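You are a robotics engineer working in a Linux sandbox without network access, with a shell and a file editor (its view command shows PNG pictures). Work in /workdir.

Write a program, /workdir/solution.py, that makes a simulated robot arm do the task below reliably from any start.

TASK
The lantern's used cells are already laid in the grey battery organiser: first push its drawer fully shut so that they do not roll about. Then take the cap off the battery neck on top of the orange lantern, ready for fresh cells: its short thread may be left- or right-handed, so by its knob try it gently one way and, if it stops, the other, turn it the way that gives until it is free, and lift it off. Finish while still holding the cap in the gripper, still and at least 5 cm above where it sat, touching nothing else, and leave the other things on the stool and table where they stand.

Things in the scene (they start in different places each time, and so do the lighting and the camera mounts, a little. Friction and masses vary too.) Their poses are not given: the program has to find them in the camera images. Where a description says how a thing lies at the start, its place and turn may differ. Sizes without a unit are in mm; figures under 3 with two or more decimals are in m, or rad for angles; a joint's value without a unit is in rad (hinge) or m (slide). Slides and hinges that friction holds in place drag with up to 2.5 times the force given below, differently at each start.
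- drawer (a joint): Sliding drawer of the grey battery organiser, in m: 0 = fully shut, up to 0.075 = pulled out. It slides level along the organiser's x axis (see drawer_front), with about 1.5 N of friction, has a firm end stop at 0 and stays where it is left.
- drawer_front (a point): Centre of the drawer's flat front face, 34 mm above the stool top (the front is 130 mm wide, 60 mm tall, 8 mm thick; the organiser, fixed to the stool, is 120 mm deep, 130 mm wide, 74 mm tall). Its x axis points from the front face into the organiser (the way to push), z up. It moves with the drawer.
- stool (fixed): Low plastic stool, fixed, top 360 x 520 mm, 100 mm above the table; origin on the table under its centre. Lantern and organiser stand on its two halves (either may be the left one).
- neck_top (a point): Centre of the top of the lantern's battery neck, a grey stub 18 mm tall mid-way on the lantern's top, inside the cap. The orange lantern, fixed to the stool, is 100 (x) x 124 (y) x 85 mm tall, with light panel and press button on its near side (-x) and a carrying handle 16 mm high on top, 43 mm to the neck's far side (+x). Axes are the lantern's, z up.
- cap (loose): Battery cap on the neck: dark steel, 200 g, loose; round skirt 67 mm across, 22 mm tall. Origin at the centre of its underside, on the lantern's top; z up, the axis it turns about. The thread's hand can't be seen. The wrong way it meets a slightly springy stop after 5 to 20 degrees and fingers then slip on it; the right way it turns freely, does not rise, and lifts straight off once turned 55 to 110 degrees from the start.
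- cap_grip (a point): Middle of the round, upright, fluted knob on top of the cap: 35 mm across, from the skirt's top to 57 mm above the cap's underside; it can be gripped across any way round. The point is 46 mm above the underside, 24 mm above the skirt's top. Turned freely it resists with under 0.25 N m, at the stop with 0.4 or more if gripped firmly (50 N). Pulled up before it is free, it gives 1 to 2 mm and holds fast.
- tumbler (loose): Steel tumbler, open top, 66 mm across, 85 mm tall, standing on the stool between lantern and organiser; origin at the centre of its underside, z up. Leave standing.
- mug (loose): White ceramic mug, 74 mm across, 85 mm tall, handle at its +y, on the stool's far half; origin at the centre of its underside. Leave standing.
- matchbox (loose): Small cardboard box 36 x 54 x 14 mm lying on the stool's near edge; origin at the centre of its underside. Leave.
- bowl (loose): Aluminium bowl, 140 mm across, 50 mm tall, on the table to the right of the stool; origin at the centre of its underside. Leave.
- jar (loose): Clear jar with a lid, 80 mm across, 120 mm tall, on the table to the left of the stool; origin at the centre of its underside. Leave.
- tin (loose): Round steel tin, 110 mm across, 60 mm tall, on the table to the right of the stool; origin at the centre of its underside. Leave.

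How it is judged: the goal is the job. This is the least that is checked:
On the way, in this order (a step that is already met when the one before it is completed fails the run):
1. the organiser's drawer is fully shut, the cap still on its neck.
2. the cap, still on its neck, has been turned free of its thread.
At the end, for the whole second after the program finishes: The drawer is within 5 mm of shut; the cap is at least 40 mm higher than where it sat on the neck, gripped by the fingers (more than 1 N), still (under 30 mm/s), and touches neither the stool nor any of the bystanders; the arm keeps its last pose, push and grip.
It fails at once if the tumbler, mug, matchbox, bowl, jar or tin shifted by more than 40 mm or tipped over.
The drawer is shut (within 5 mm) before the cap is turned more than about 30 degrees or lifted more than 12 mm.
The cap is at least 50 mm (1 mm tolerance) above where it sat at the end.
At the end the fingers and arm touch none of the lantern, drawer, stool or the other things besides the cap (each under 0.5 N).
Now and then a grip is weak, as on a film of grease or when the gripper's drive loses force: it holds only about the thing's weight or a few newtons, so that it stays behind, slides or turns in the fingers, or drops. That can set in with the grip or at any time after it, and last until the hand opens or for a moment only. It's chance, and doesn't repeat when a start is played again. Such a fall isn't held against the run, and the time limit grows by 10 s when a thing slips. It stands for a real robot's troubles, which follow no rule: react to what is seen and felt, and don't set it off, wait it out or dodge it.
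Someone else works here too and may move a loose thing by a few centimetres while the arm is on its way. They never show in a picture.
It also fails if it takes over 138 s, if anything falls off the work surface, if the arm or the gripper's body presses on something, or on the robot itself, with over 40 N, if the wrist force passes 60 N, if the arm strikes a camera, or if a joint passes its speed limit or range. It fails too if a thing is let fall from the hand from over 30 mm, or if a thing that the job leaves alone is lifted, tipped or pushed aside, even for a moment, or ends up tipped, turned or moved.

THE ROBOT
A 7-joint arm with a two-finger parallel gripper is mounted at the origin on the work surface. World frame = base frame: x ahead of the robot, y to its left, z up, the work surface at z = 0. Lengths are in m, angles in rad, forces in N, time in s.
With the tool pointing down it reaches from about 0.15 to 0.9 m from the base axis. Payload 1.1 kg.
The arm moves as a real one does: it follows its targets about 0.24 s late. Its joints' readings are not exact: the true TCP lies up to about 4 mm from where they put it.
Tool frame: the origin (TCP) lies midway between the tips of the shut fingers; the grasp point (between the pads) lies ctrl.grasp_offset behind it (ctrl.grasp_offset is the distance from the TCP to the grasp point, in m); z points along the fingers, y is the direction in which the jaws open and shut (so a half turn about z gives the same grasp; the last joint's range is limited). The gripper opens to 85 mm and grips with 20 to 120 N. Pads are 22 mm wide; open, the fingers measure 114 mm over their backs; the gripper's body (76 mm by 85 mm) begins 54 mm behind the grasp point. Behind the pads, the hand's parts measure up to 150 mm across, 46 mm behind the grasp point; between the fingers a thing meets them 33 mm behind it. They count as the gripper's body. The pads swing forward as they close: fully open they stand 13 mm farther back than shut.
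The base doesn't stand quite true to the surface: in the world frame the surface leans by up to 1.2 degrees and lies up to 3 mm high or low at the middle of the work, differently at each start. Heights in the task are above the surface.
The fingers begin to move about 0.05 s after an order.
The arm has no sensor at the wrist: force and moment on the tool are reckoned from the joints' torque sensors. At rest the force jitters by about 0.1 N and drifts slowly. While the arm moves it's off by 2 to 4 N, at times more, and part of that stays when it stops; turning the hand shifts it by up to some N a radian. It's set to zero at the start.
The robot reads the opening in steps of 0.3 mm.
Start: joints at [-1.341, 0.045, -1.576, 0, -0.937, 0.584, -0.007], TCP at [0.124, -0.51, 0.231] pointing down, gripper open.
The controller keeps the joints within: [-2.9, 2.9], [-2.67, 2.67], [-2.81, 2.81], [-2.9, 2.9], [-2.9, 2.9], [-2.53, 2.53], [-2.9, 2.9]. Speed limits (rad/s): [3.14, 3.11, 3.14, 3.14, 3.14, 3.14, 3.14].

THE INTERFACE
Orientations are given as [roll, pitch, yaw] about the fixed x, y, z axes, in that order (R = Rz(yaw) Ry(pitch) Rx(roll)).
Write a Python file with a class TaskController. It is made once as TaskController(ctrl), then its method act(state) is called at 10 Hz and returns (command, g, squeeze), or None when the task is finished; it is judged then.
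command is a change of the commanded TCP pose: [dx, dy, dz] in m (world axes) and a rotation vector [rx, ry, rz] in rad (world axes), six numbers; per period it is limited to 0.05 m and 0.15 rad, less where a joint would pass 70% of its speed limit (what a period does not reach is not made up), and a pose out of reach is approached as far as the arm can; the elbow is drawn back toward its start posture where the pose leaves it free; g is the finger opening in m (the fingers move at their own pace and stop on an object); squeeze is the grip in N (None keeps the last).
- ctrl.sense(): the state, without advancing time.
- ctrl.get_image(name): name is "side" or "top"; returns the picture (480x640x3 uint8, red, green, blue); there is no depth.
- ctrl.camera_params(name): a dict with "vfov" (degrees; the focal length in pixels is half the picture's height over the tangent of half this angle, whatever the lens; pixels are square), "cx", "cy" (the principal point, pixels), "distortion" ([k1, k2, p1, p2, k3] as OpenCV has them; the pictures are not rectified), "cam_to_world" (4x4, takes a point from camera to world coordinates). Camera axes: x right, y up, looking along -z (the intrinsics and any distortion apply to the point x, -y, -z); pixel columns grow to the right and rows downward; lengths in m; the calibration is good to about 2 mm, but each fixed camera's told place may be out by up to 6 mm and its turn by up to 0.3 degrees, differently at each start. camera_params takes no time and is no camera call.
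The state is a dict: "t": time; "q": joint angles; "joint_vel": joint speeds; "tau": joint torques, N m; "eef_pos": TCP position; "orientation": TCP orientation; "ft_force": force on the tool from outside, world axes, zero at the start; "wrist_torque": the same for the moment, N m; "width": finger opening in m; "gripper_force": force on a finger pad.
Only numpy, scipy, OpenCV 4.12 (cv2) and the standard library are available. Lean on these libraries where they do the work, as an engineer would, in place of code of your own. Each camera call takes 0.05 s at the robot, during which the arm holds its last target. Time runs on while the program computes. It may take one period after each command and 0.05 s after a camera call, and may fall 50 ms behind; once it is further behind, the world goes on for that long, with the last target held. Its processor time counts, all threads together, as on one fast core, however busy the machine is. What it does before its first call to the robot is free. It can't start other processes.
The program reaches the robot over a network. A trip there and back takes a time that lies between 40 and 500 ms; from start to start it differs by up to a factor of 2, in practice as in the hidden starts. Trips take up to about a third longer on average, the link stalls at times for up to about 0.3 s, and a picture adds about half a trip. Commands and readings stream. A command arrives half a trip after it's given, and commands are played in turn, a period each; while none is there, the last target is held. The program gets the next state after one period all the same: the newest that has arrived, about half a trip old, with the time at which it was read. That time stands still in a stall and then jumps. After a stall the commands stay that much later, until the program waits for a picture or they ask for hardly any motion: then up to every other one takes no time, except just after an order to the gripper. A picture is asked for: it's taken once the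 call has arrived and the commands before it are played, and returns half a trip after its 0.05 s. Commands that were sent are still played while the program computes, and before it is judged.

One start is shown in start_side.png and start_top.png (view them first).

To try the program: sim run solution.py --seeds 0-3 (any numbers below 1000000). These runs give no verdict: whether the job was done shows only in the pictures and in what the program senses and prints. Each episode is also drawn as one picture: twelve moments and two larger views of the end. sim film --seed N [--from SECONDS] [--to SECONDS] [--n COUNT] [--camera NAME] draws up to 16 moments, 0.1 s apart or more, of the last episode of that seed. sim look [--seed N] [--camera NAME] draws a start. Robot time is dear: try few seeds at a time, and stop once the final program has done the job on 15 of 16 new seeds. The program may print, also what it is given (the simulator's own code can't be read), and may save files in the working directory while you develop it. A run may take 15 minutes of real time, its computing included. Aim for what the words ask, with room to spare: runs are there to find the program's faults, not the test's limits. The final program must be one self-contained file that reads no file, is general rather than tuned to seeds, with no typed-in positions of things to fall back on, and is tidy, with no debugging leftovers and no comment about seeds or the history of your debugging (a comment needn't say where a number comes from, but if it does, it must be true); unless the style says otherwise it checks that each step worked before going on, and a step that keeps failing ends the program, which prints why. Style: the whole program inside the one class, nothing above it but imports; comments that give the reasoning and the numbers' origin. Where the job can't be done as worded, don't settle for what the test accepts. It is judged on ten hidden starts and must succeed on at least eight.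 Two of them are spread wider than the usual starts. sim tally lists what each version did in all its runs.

View /workdir/start_side.png

View /workdir/start_top.png

```bash
cd /workdir; ls -la; sim --help; sim run --help; sim look --help; sim film --help; nproc; python3 -c "import cv2,scipy,numpy;print(cv2.__version__,scipy.__version__,numpy.__version__)"
```

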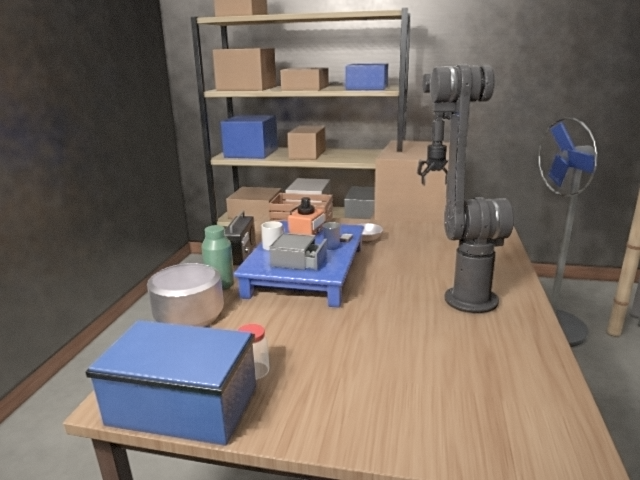

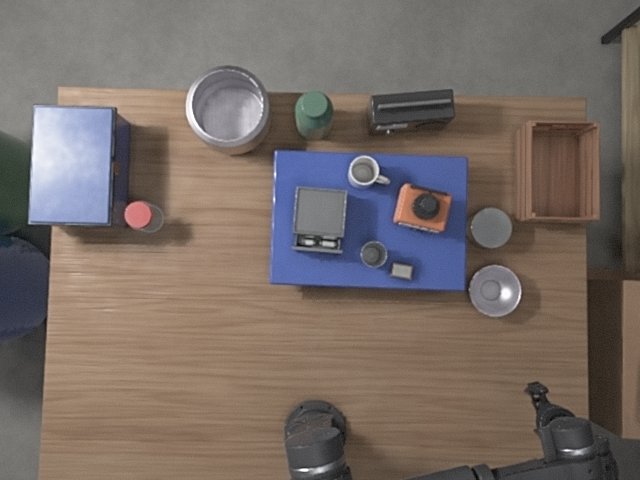

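```text
total 800
drwxr-xr-x  3 agent agent   4096 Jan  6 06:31 .
drwxr-xr-x 23 root  root    4096 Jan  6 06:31 ..
drwxr-xr-x  2 agent agent   4096 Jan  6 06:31 pics
-rw-r--r--  1 agent agent 392401 Jan  1  1970 start_side.png
-rw-r--r--  1 agent agent 411776 Jan  1  1970 start_top.png
usage: sim [-h] {run,look,film,tally} ...

positional arguments:
  {run,look,film,tally}

options:
  -h, --help            show this help message and exit
usage: sim run [-h] [--seeds SEEDS] [--film] program

positional arguments:
  program

options:
  -h, --help     show this help message and exit
  --seeds SEEDS
  --film
usage: sim look [-h] [--seed SEED] [--camera CAMERA]

options:
  -h, --help       show this help message and exit
  --seed SEED
  --camera CAMERA
usage: sim film [-h] [--seed SEED] [--from START] [--to STOP] [--n N]
                [--camera CAMERA]

options:
  -h, --help       show this help message and exit
  --seed SEED
  --from START
  --to STOP
  --n N
  --camera CAMERA
4
4.12.0 1.16.1 2.3.5
```

```bash
cd /workdir; for s in 0 1 2; do sim look --seed $s; done; ls -la pics; sim tally
```

```text
picture: /workdir/pics/look_1.png
picture: /workdir/pics/look_2.png
picture: /workdir/pics/look_3.png
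total 1164
drwxr-xr-x 2 agent agent   4096 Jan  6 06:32 .
drwxr-xr-x 3 agent agent   4096 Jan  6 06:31 ..
-rw-r--r-- 1 agent agent 386627 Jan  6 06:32 look_1.png
-rw-r--r-- 1 agent agent 394613 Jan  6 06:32 look_2.png
-rw-r--r-- 1 agent agent 394333 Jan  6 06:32 look_3.png
no runs yet
```

```bash
cd /workdir; mkdir -p data; cat > grab.py <<'E'
import numpy as np, cv2, pickle, os, glob
class TaskController:
    def __init__(s, ctrl): s.c=ctrl
    def act(s, st):
        c=s.c
        d={'st':st,'go':c.grasp_offset}
        for n in('top','side'):
            d[n]=[c.get_image(n) for _ in range(3)]; d[n+'_p']=c.camera_params(n)
        k=len(glob.glob('/workdir/data/g*.pkl'))
        import hashlib
        h=hashlib.md5(np.array(d['top_p']['cam_to_world']).tobytes()).hexdigest()[:6]
        pickle.dump(d,open(f'/workdir/data/g_{h}.pkl','wb'))
        print(h,c.grasp_offset,st,d['top_p'],d['side_p'],c.sense()['t'],[a for a in dir(c) if a[0]!='_'])
        return None
E
time sim run grab.py --seeds 0-3; ls data
```

View /workdir/pics/look_2.png

```text
seed 0: ran (5.58 s)
  peaks (forces smoothed over 0.04 s; joint_speed as a share of its limit): {'wrist_N': 0.02, 'joint_speed': 0.0}
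  printed:
    86cd5d 0.0187 {'t': 0.0, 'q': array([-1.34049945e+00,  4.51962394e-02, -1.57653788e+00,  7.76885021e-05,
           -9.36938297e-01,  5.84398066e-01, -7.49768646e-03]), 'joint_vel': array([-0.00334639, -0.0011575 , -0.00287702, -0.00023374,  0.00158317,
            0.00485272,  0.00023265]), 'tau': array([-1.18300422e-01, -2.26184637e+01,  2.14464464e+01, -6.92870668e-01,
            1.56093059e+00, -5.40205776e-03,  4.22634547e-02]), 'eef_pos': array([ 0.12358446, -0.50979734,  0.23058766]), 'orientation': array([-3.14150399e+00,  1.47721023e-03, -1.33300560e+00]), 'ft_force': array([0., 0., 0.]), 'wrist_torque': array([-0.00223784, -0.00144752, -0.00336606]), 'gripper_force': 0.0, 'width': 0.08553999999999999} {'vfov': 42.566783907675706, 'cx': 313.1858030125697, 'cy': 232.35823914959684, 'distortion': array([0.04923306, 0.        , 0.        , 0.        , 0.        ]), 'cam_to_world': array([[ 0.01112043,  0.99829069, -0.05737622,  0.43440748],
           [-0.9998718 ,  0.01044031, -0.01213988, -0.01496354],
           [-0.0115201 ,  0.05750387,  0.99827882,  1.75315078],
           [ 0.        ,  0.        ,  0.        ,  1.        ]])} {'vfov': 52.46819238639227, 'cx': 315.25654876506246, 'cy': 241.58622183281437, 'distortion': array([-0.0521178,  0.       ,  0.       ,  0.       ,  0.       ]), 'cam_to_world': array([[-0.97176147,  0.08876152, -0.21863449,  0.17154874],
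           [-0.23586831, -0.3919615 ,  0.88923131,  1.46202214],
           [-0.00676678,  0.91568967,  0.40182911,  0.80812908],
           [ 0.        ,  0.        ,  0.        ,  1.        ]])} 4.0583 ['IKError', 'camera_params', 'get_image', 'grasp_offset', 'sense']
seed 1: ran (5.58 s)
  peaks (forces smoothed over 0.04 s; joint_speed as a share of its limit): {'wrist_N': 0.06, 'joint_speed': 0.0}
  printed:
    d68dbc 0.0187 {'t': 0.0, 'q': array([-1.34050823e+00,  4.52027740e-02, -1.57651898e+00,  6.71467140e-05,
           -9.36935632e-01,  5.84399461e-01, -7.50080730e-03]), 'joint_vel': array([-0.0027981 , -0.00012569,  0.00322583,  0.00259507,  0.00204203,
            0.00230647,  0.00159195]), 'tau': array([  0.33824527, -22.80933564,  26.86475301,  -0.55790822,
             1.56406427,   0.03020594,   0.04155178]), 'eef_pos': array([ 0.12357774, -0.50980787,  0.23059408]), 'orientation': array([-3.14151461e+00,  1.46365278e-03, -1.33301073e+00]), 'ft_force': array([0., 0., 0.]), 'wrist_torque': array([ 0.00332166, -0.00759981,  0.00224848]), 'gripper_force': 0.0, 'width': 0.08553999999999999} {'vfov': 42.566783907675706, 'cx': 313.1858030125697, 'cy': 232.35823914959684, 'distortion': array([0.04923306, 0.        , 0.        , 0.        , 0.        ]), 'cam_to_world': array([[ 0.01461637,  0.99894275, -0.04358606,  0.46185621],
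           [-0.99973635,  0.01537219,  0.01705663,  0.02712703],
           [ 0.01770861,  0.04332527,  0.99890406,  1.73368069],
           [ 0.        ,  0.        ,  0.        ,  1.        ]])} {'vfov': 52.46819238639227, 'cx': 315.25654876506246, 'cy': 241.58622183281437, 'distortion': array([-0.0521178,  0.       ,  0.       ,  0.       ,  0.       ]), 'cam_to_world': array([[-0.97621645,  0.09653621, -0.19411903,  0.20077568],
           [-0.21632826, -0.37482936,  0.90150154,  1.46922322],
           [ 0.01426603,  0.92205407,  0.3867981 ,  0.7887281 ],
           [ 0.        ,  0.        ,  0.        ,  1.        ]])} 4.0583 ['IKError', 'camera_params', 'get_image', 'grasp_offset', 'sense']
seed 2: ran (4.05 s)
  peaks (forces smoothed over 0.04 s; joint_speed as a share of its limit): {'wrist_N': 0.03, 'joint_speed': 0.0}
  printed:
    f6367a 0.0187 {'t': 0.0, 'q': array([-1.34049339e+00,  4.51936969e-02, -1.57653917e+00,  7.96604262e-05,
           -9.36939902e-01,  5.84403898e-01, -7.49971749e-03]), 'joint_vel': array([ 0.00219419,  0.00116409,  0.00209852, -0.00264298,  0.00171603,
            0.00141417,  0.0006344 ]), 'tau': array([-2.25924390e-01, -2.89875004e+01,  2.14082539e+01, -7.12347489e-01,
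            1.57969573e+00, -5.91662244e-03, -7.32239106e-03]), 'eef_pos': array([ 0.12358767, -0.50979356,  0.23058822]), 'orientation': array([-3.14150197e+00,  1.48337622e-03, -1.33299760e+00]), 'ft_force': array([0., 0., 0.]), 'wrist_torque': array([ 0.00083655,  0.00436433, -0.00237698]), 'gripper_force': 0.0, 'width': 0.08553999999999999} {'vfov': 42.566783907675706, 'cx': 313.1858030125697, 'cy': 232.35823914959684, 'distortion': array([0.04923306, 0.        , 0.        , 0.        , 0.        ]), 'cam_to_world': array([[ 2.46448601e-03,  9.98285353e-01, -5.84831612e-02,
             4.24860583e-01],
           [-9.99343449e-01,  3.44663790e-04, -3.62291486e-02,
            -2.74826995e-02],
           [-3.61468714e-02,  5.85340503e-02,  9.97630778e-01,
             1.73244452e+00],
           [ 0.00000000e+00,  0.00000000e+00,  0.00000000e+00,
             1.00000000e+00]])} {'vfov': 52.46819238639227, 'cx': 315.25654876506246, 'cy': 241.58622183281437, 'distortion': array([-0.0521178,  0.       ,  0.       ,  0.       ,  0.       ]), 'cam_to_world': array([[-0.97019054,  0.10421718, -0.21879006,  0.16992215],
           [-0.2421468 , -0.38052639,  0.89250467,  1.46814031],
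           [ 0.00975893,  0.91887891,  0.39441896,  0.81152302],
           [ 0.        ,  0.        ,  0.        ,  1.        ]])} 2.6167 ['IKError', 'camera_params', 'get_image', 'grasp_offset', 'sense']
seed 3: ran (3.91 s)
  peaks (forces smoothed over 0.04 s; joint_speed as a share of its limit): {'wrist_N': 0.02, 'joint_speed': 0.0}
  printed:
    fbfc11 0.0187 {'t': 0.0, 'q': array([-1.34048783e+00,  4.52028237e-02, -1.57654057e+00,  8.61842255e-05,
           -9.36932380e-01,  5.84397970e-01, -7.49920033e-03]), 'joint_vel': array([ 0.00052294,  0.00190511, -0.00076031, -0.0018486 ,  0.00054625,
           -0.00131443,  0.00010142]), 'tau': array([ -0.47007962, -22.87199055,  21.37209864,  -0.814671  ,
             1.52894474,   0.04383863,   0.05110585]), 'eef_pos': array([ 0.12359402, -0.50979611,  0.2305832 ]), 'orientation': array([-3.14149548e+00,  1.48040574e-03, -1.33299288e+00]), 'ft_force': array([0., 0., 0.]), 'wrist_torque': array([-0.00221071, -0.00307329, -0.00469959]), 'gripper_force': 0.0, 'width': 0.08553999999999999} {'vfov': 42.566783907675706, 'cx': 313.1858030125697, 'cy': 232.35823914959684, 'distortion': array([0.04923306, 0.        , 0.        , 0.        , 0.        ]), 'cam_to_world': array([[ 0.01505941,  0.99870198, -0.04865776,  0.4248397 ],
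           [-0.99985312,  0.01464285, -0.00890625, -0.01710742],
           [-0.0081822 ,  0.04878473,  0.9987758 ,  1.76248785],
           [ 0.        ,  0.        ,  0.        ,  1.        ]])} {'vfov': 52.46819238639227, 'cx': 315.25654876506246, 'cy': 241.58622183281437, 'distortion': array([-0.0521178,  0.       ,  0.       ,  0.       ,  0.       ]), 'cam_to_world': array([[-0.97390604,  0.08170193, -0.21173524,  0.1731711 ],
           [-0.22679269, -0.38526178,  0.89450458,  1.47693591],
           [-0.00849074,  0.91918342,  0.39373818,  0.7811454 ],
           [ 0.        ,  0.        ,  0.        ,  1.        ]])} 2.475 ['IKError', 'camera_params', 'get_image', 'grasp_offset', 'sense']
4 run
g_86cd5d.pkl
g_d68dbc.pkl
g_f6367a.pkl
g_fbfc11.pkl

real	0m14.483s
user	0m0.040s
sys	0m0.011s
```

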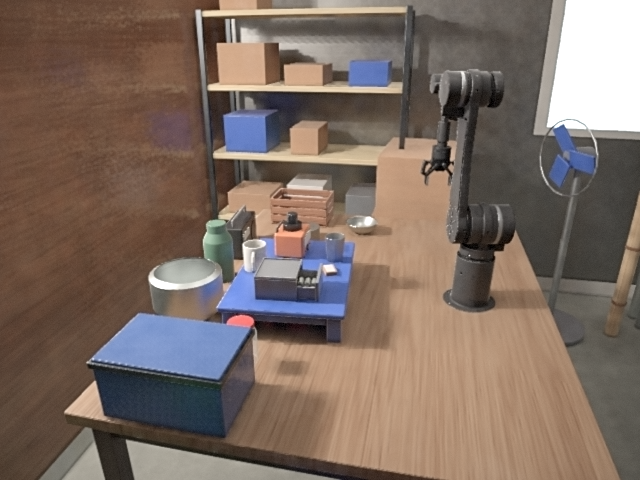

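```bash
cd /workdir; sed -i 's/range(3)/range(2)/; s/print(h,.*/print(h)/' grab.py; sim run grab.py --seeds 4-19 > g.log; python3 - <<'E'
import re,os
t=open('g.log').read()
m=dict(re.findall(r'seed (\d+):.*?printed:\s+(\w+)',t,re.S))
m.update({'0':'86cd5d','1':'d68dbc','2':'f6367a','3':'fbfc11'})
for k,v in m.items(): os.rename(f'data/g_{v}.pkl',f'data/s{k}.pkl')
import pickle,cv2,numpy as np
T=[];S=[]
for k in range(20):
    d=pickle.load(open(f'data/s{k}.pkl','rb'))
    a=cv2.resize(d['top'][0][110:330,220:520],None,fx=1.33,fy=1.33,interpolation=cv2.INTER_CUBIC);cv2.putText(a,str(k),(5,20),0,.7,(255,255,0),2);T.append(a)
    a=cv2.resize(d['side'][0][180:340,200:400],None,fx=2,fy=2,interpolation=cv2.INTER_CUBIC);cv2.putText(a,str(k),(5,20),0,.7,(255,255,0),2);S.append(a)
for n,L in(('T',T),('S',S)):
    cv2.imwrite(f'{n}.png',np.vstack([np.hstack(L[i:i+4]) for i in range(0,20,4)])[...,::-1])
E
```

View /workdir/T.png

View /workdir/S.png

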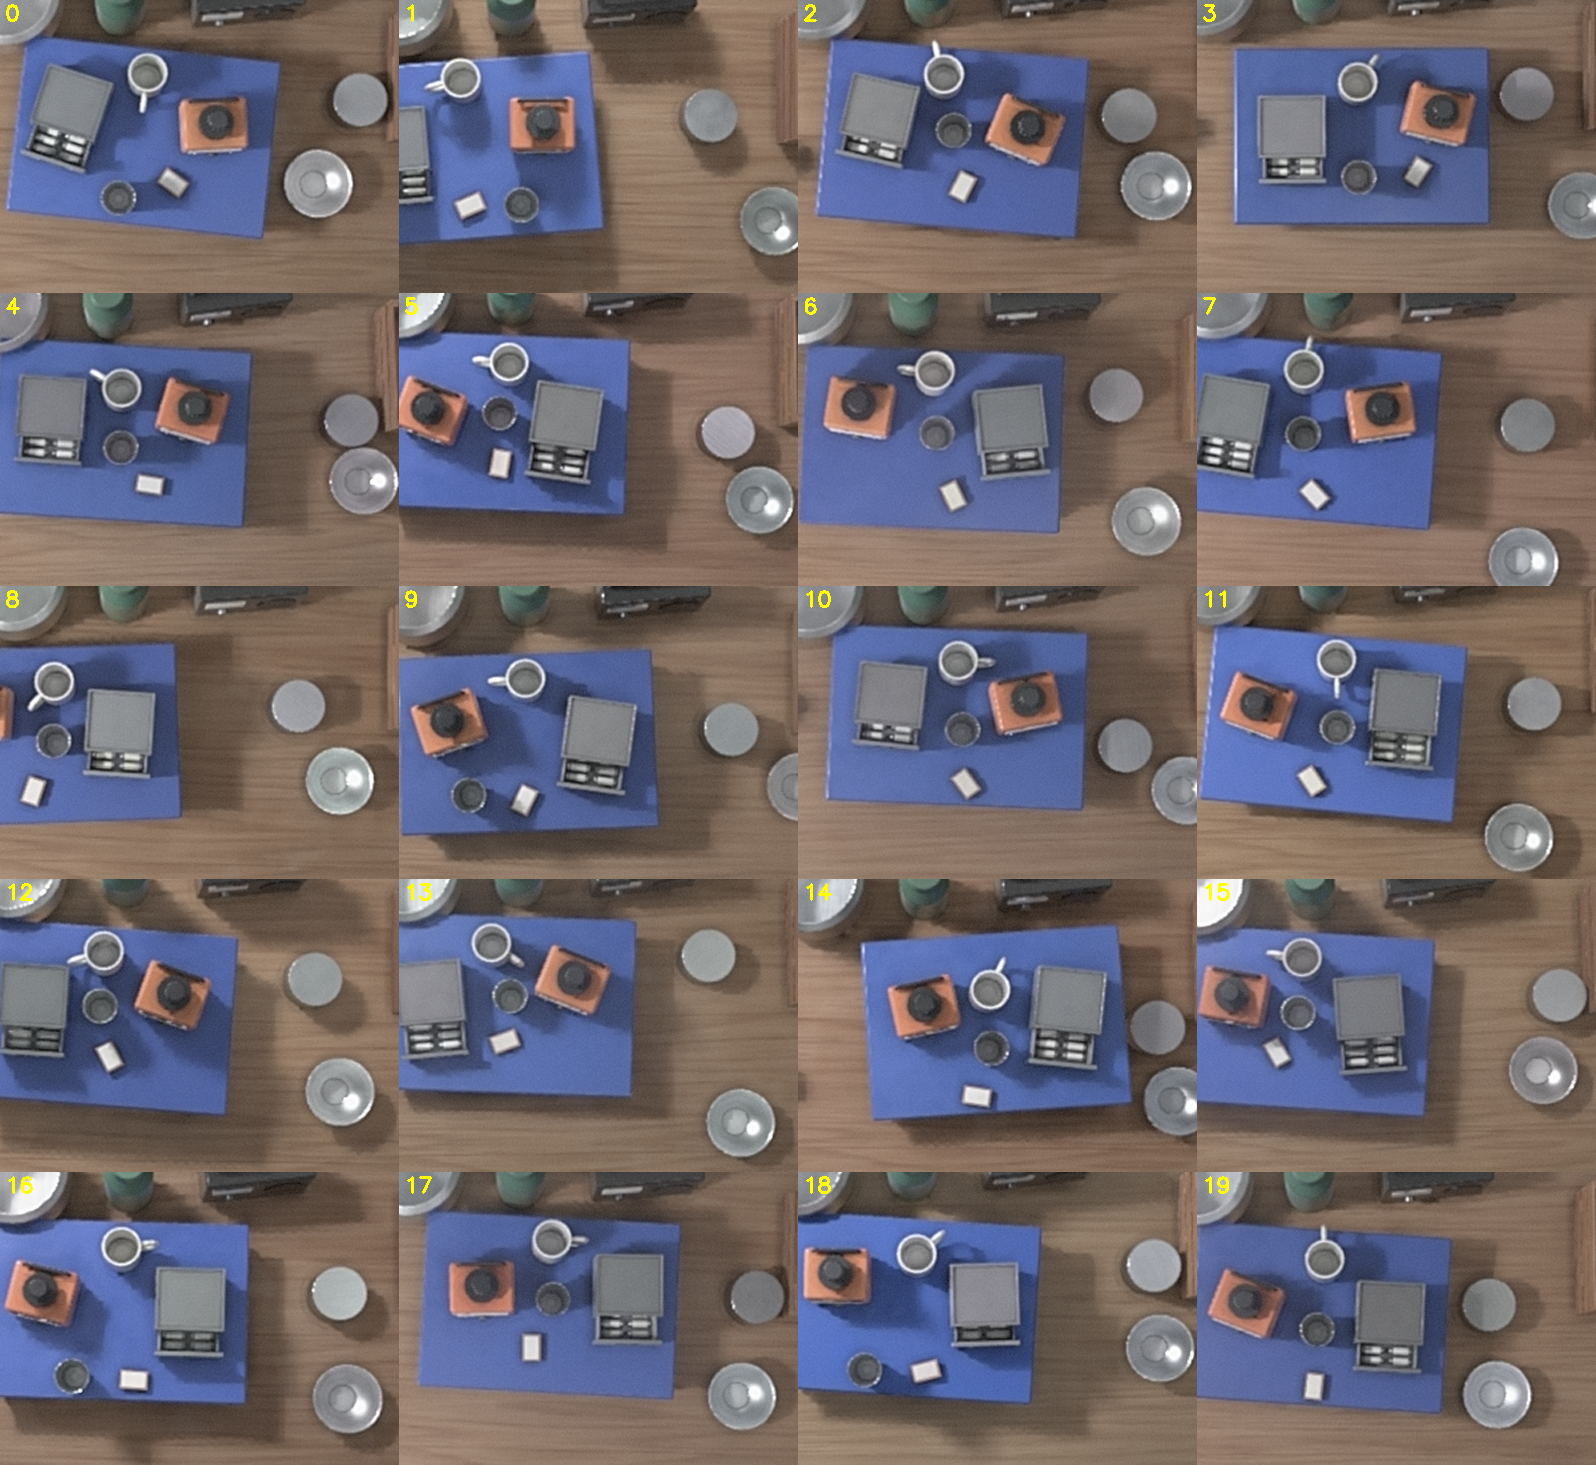

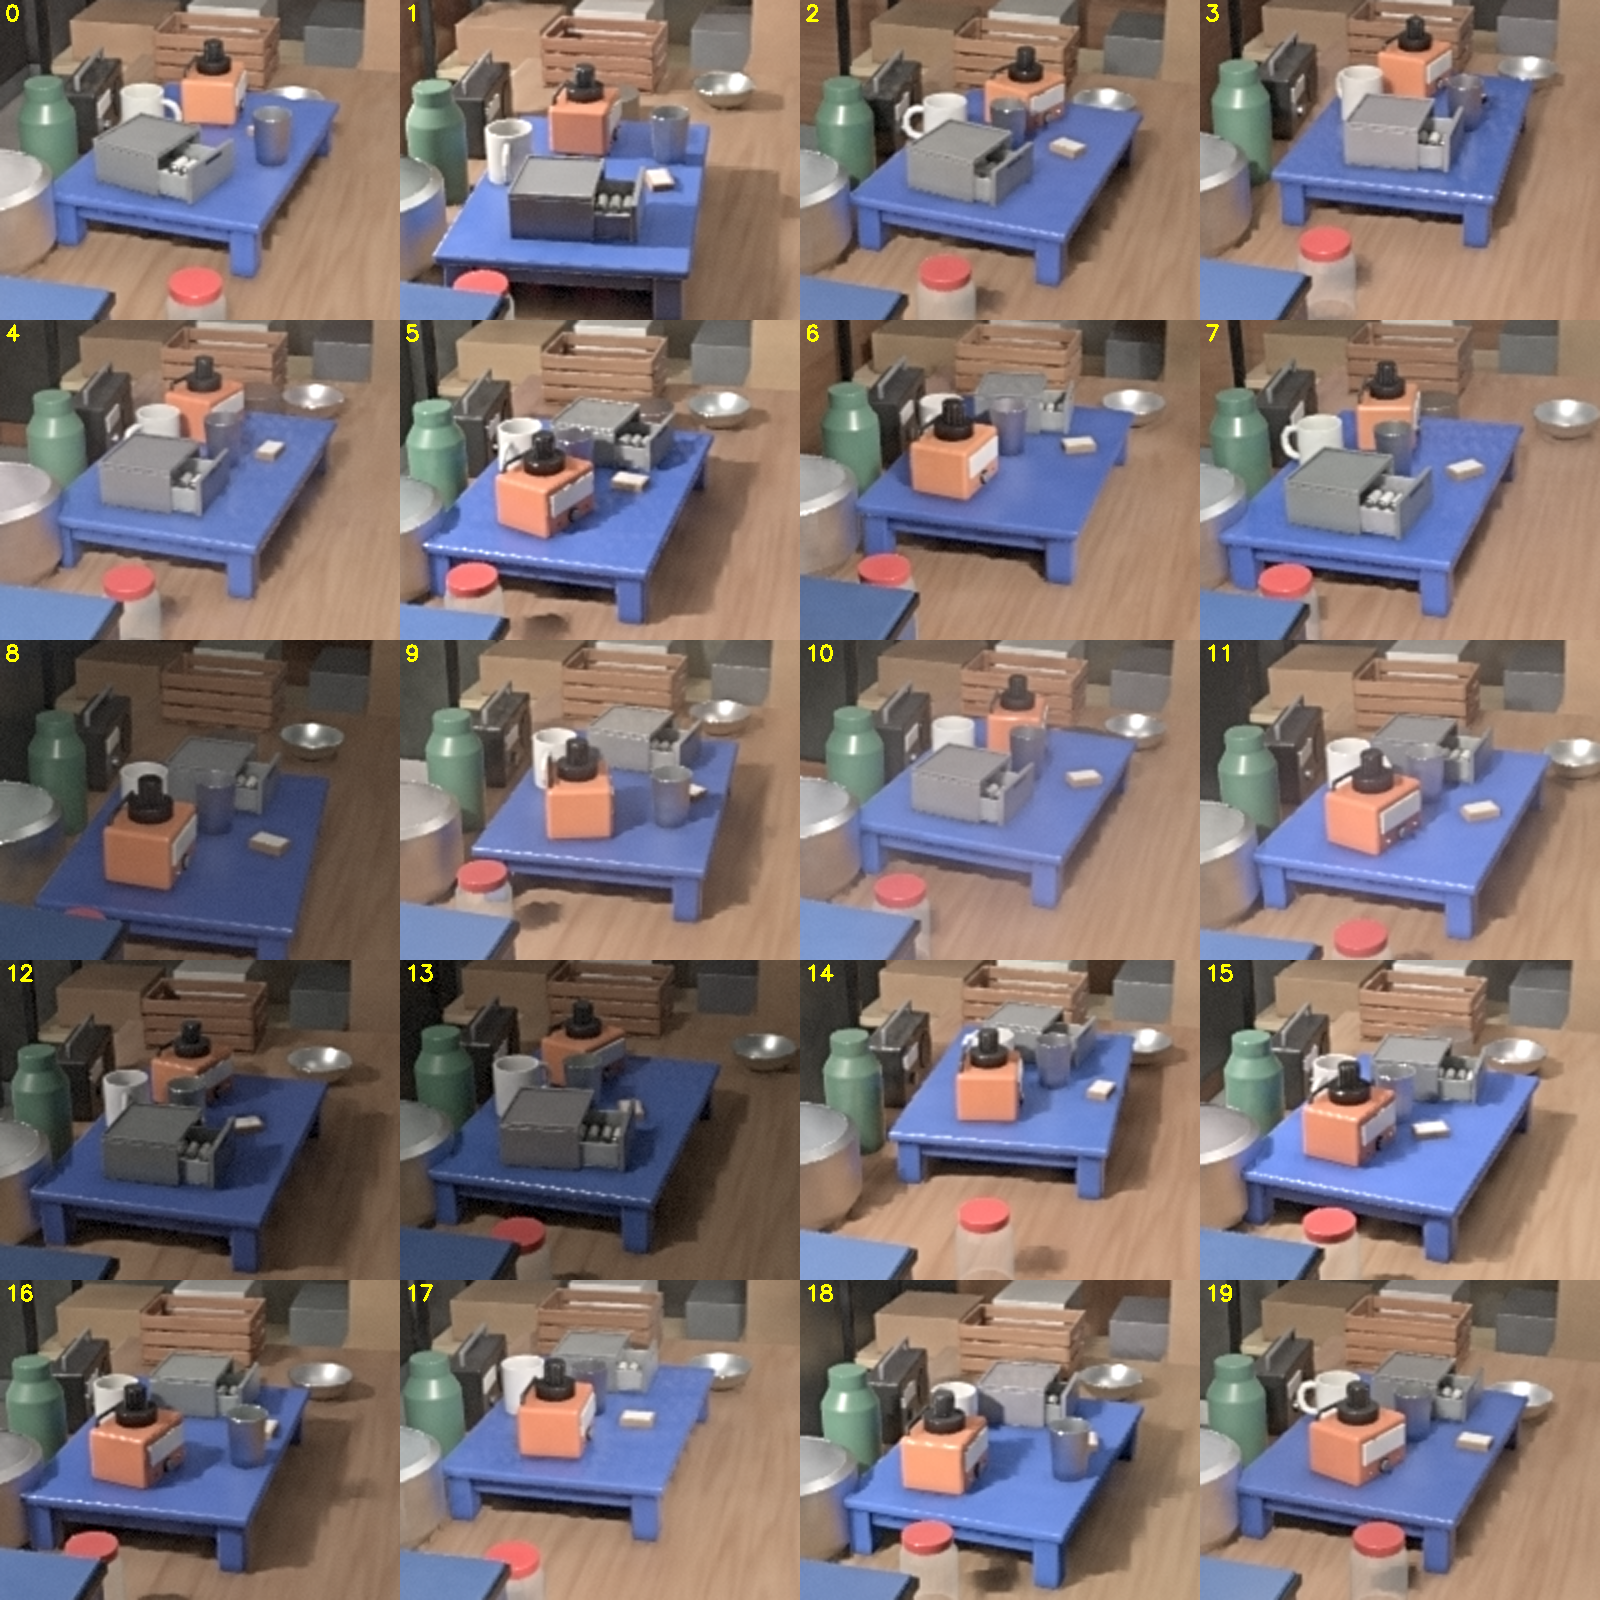

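```bash
cd /workdir; python3 - <<'E'
import pickle,cv2,numpy as np
R=[]
for k in (0,5,15):
    d=pickle.load(open(f'data/s{k}.pkl','rb'))
    a=cv2.resize(d['top'][0][130:290,210:440],None,fx=4,fy=4,interpolation=cv2.INTER_CUBIC)
    b=cv2.resize(d['side'][0][180:308,220:380],None,fx=5,fy=5,interpolation=cv2.INTER_CUBIC)
    R.append(np.hstack([a,b]))
cv2.imwrite('Z.png',np.vstack(R)[...,::-1])
E
```

View /workdir/Z.png

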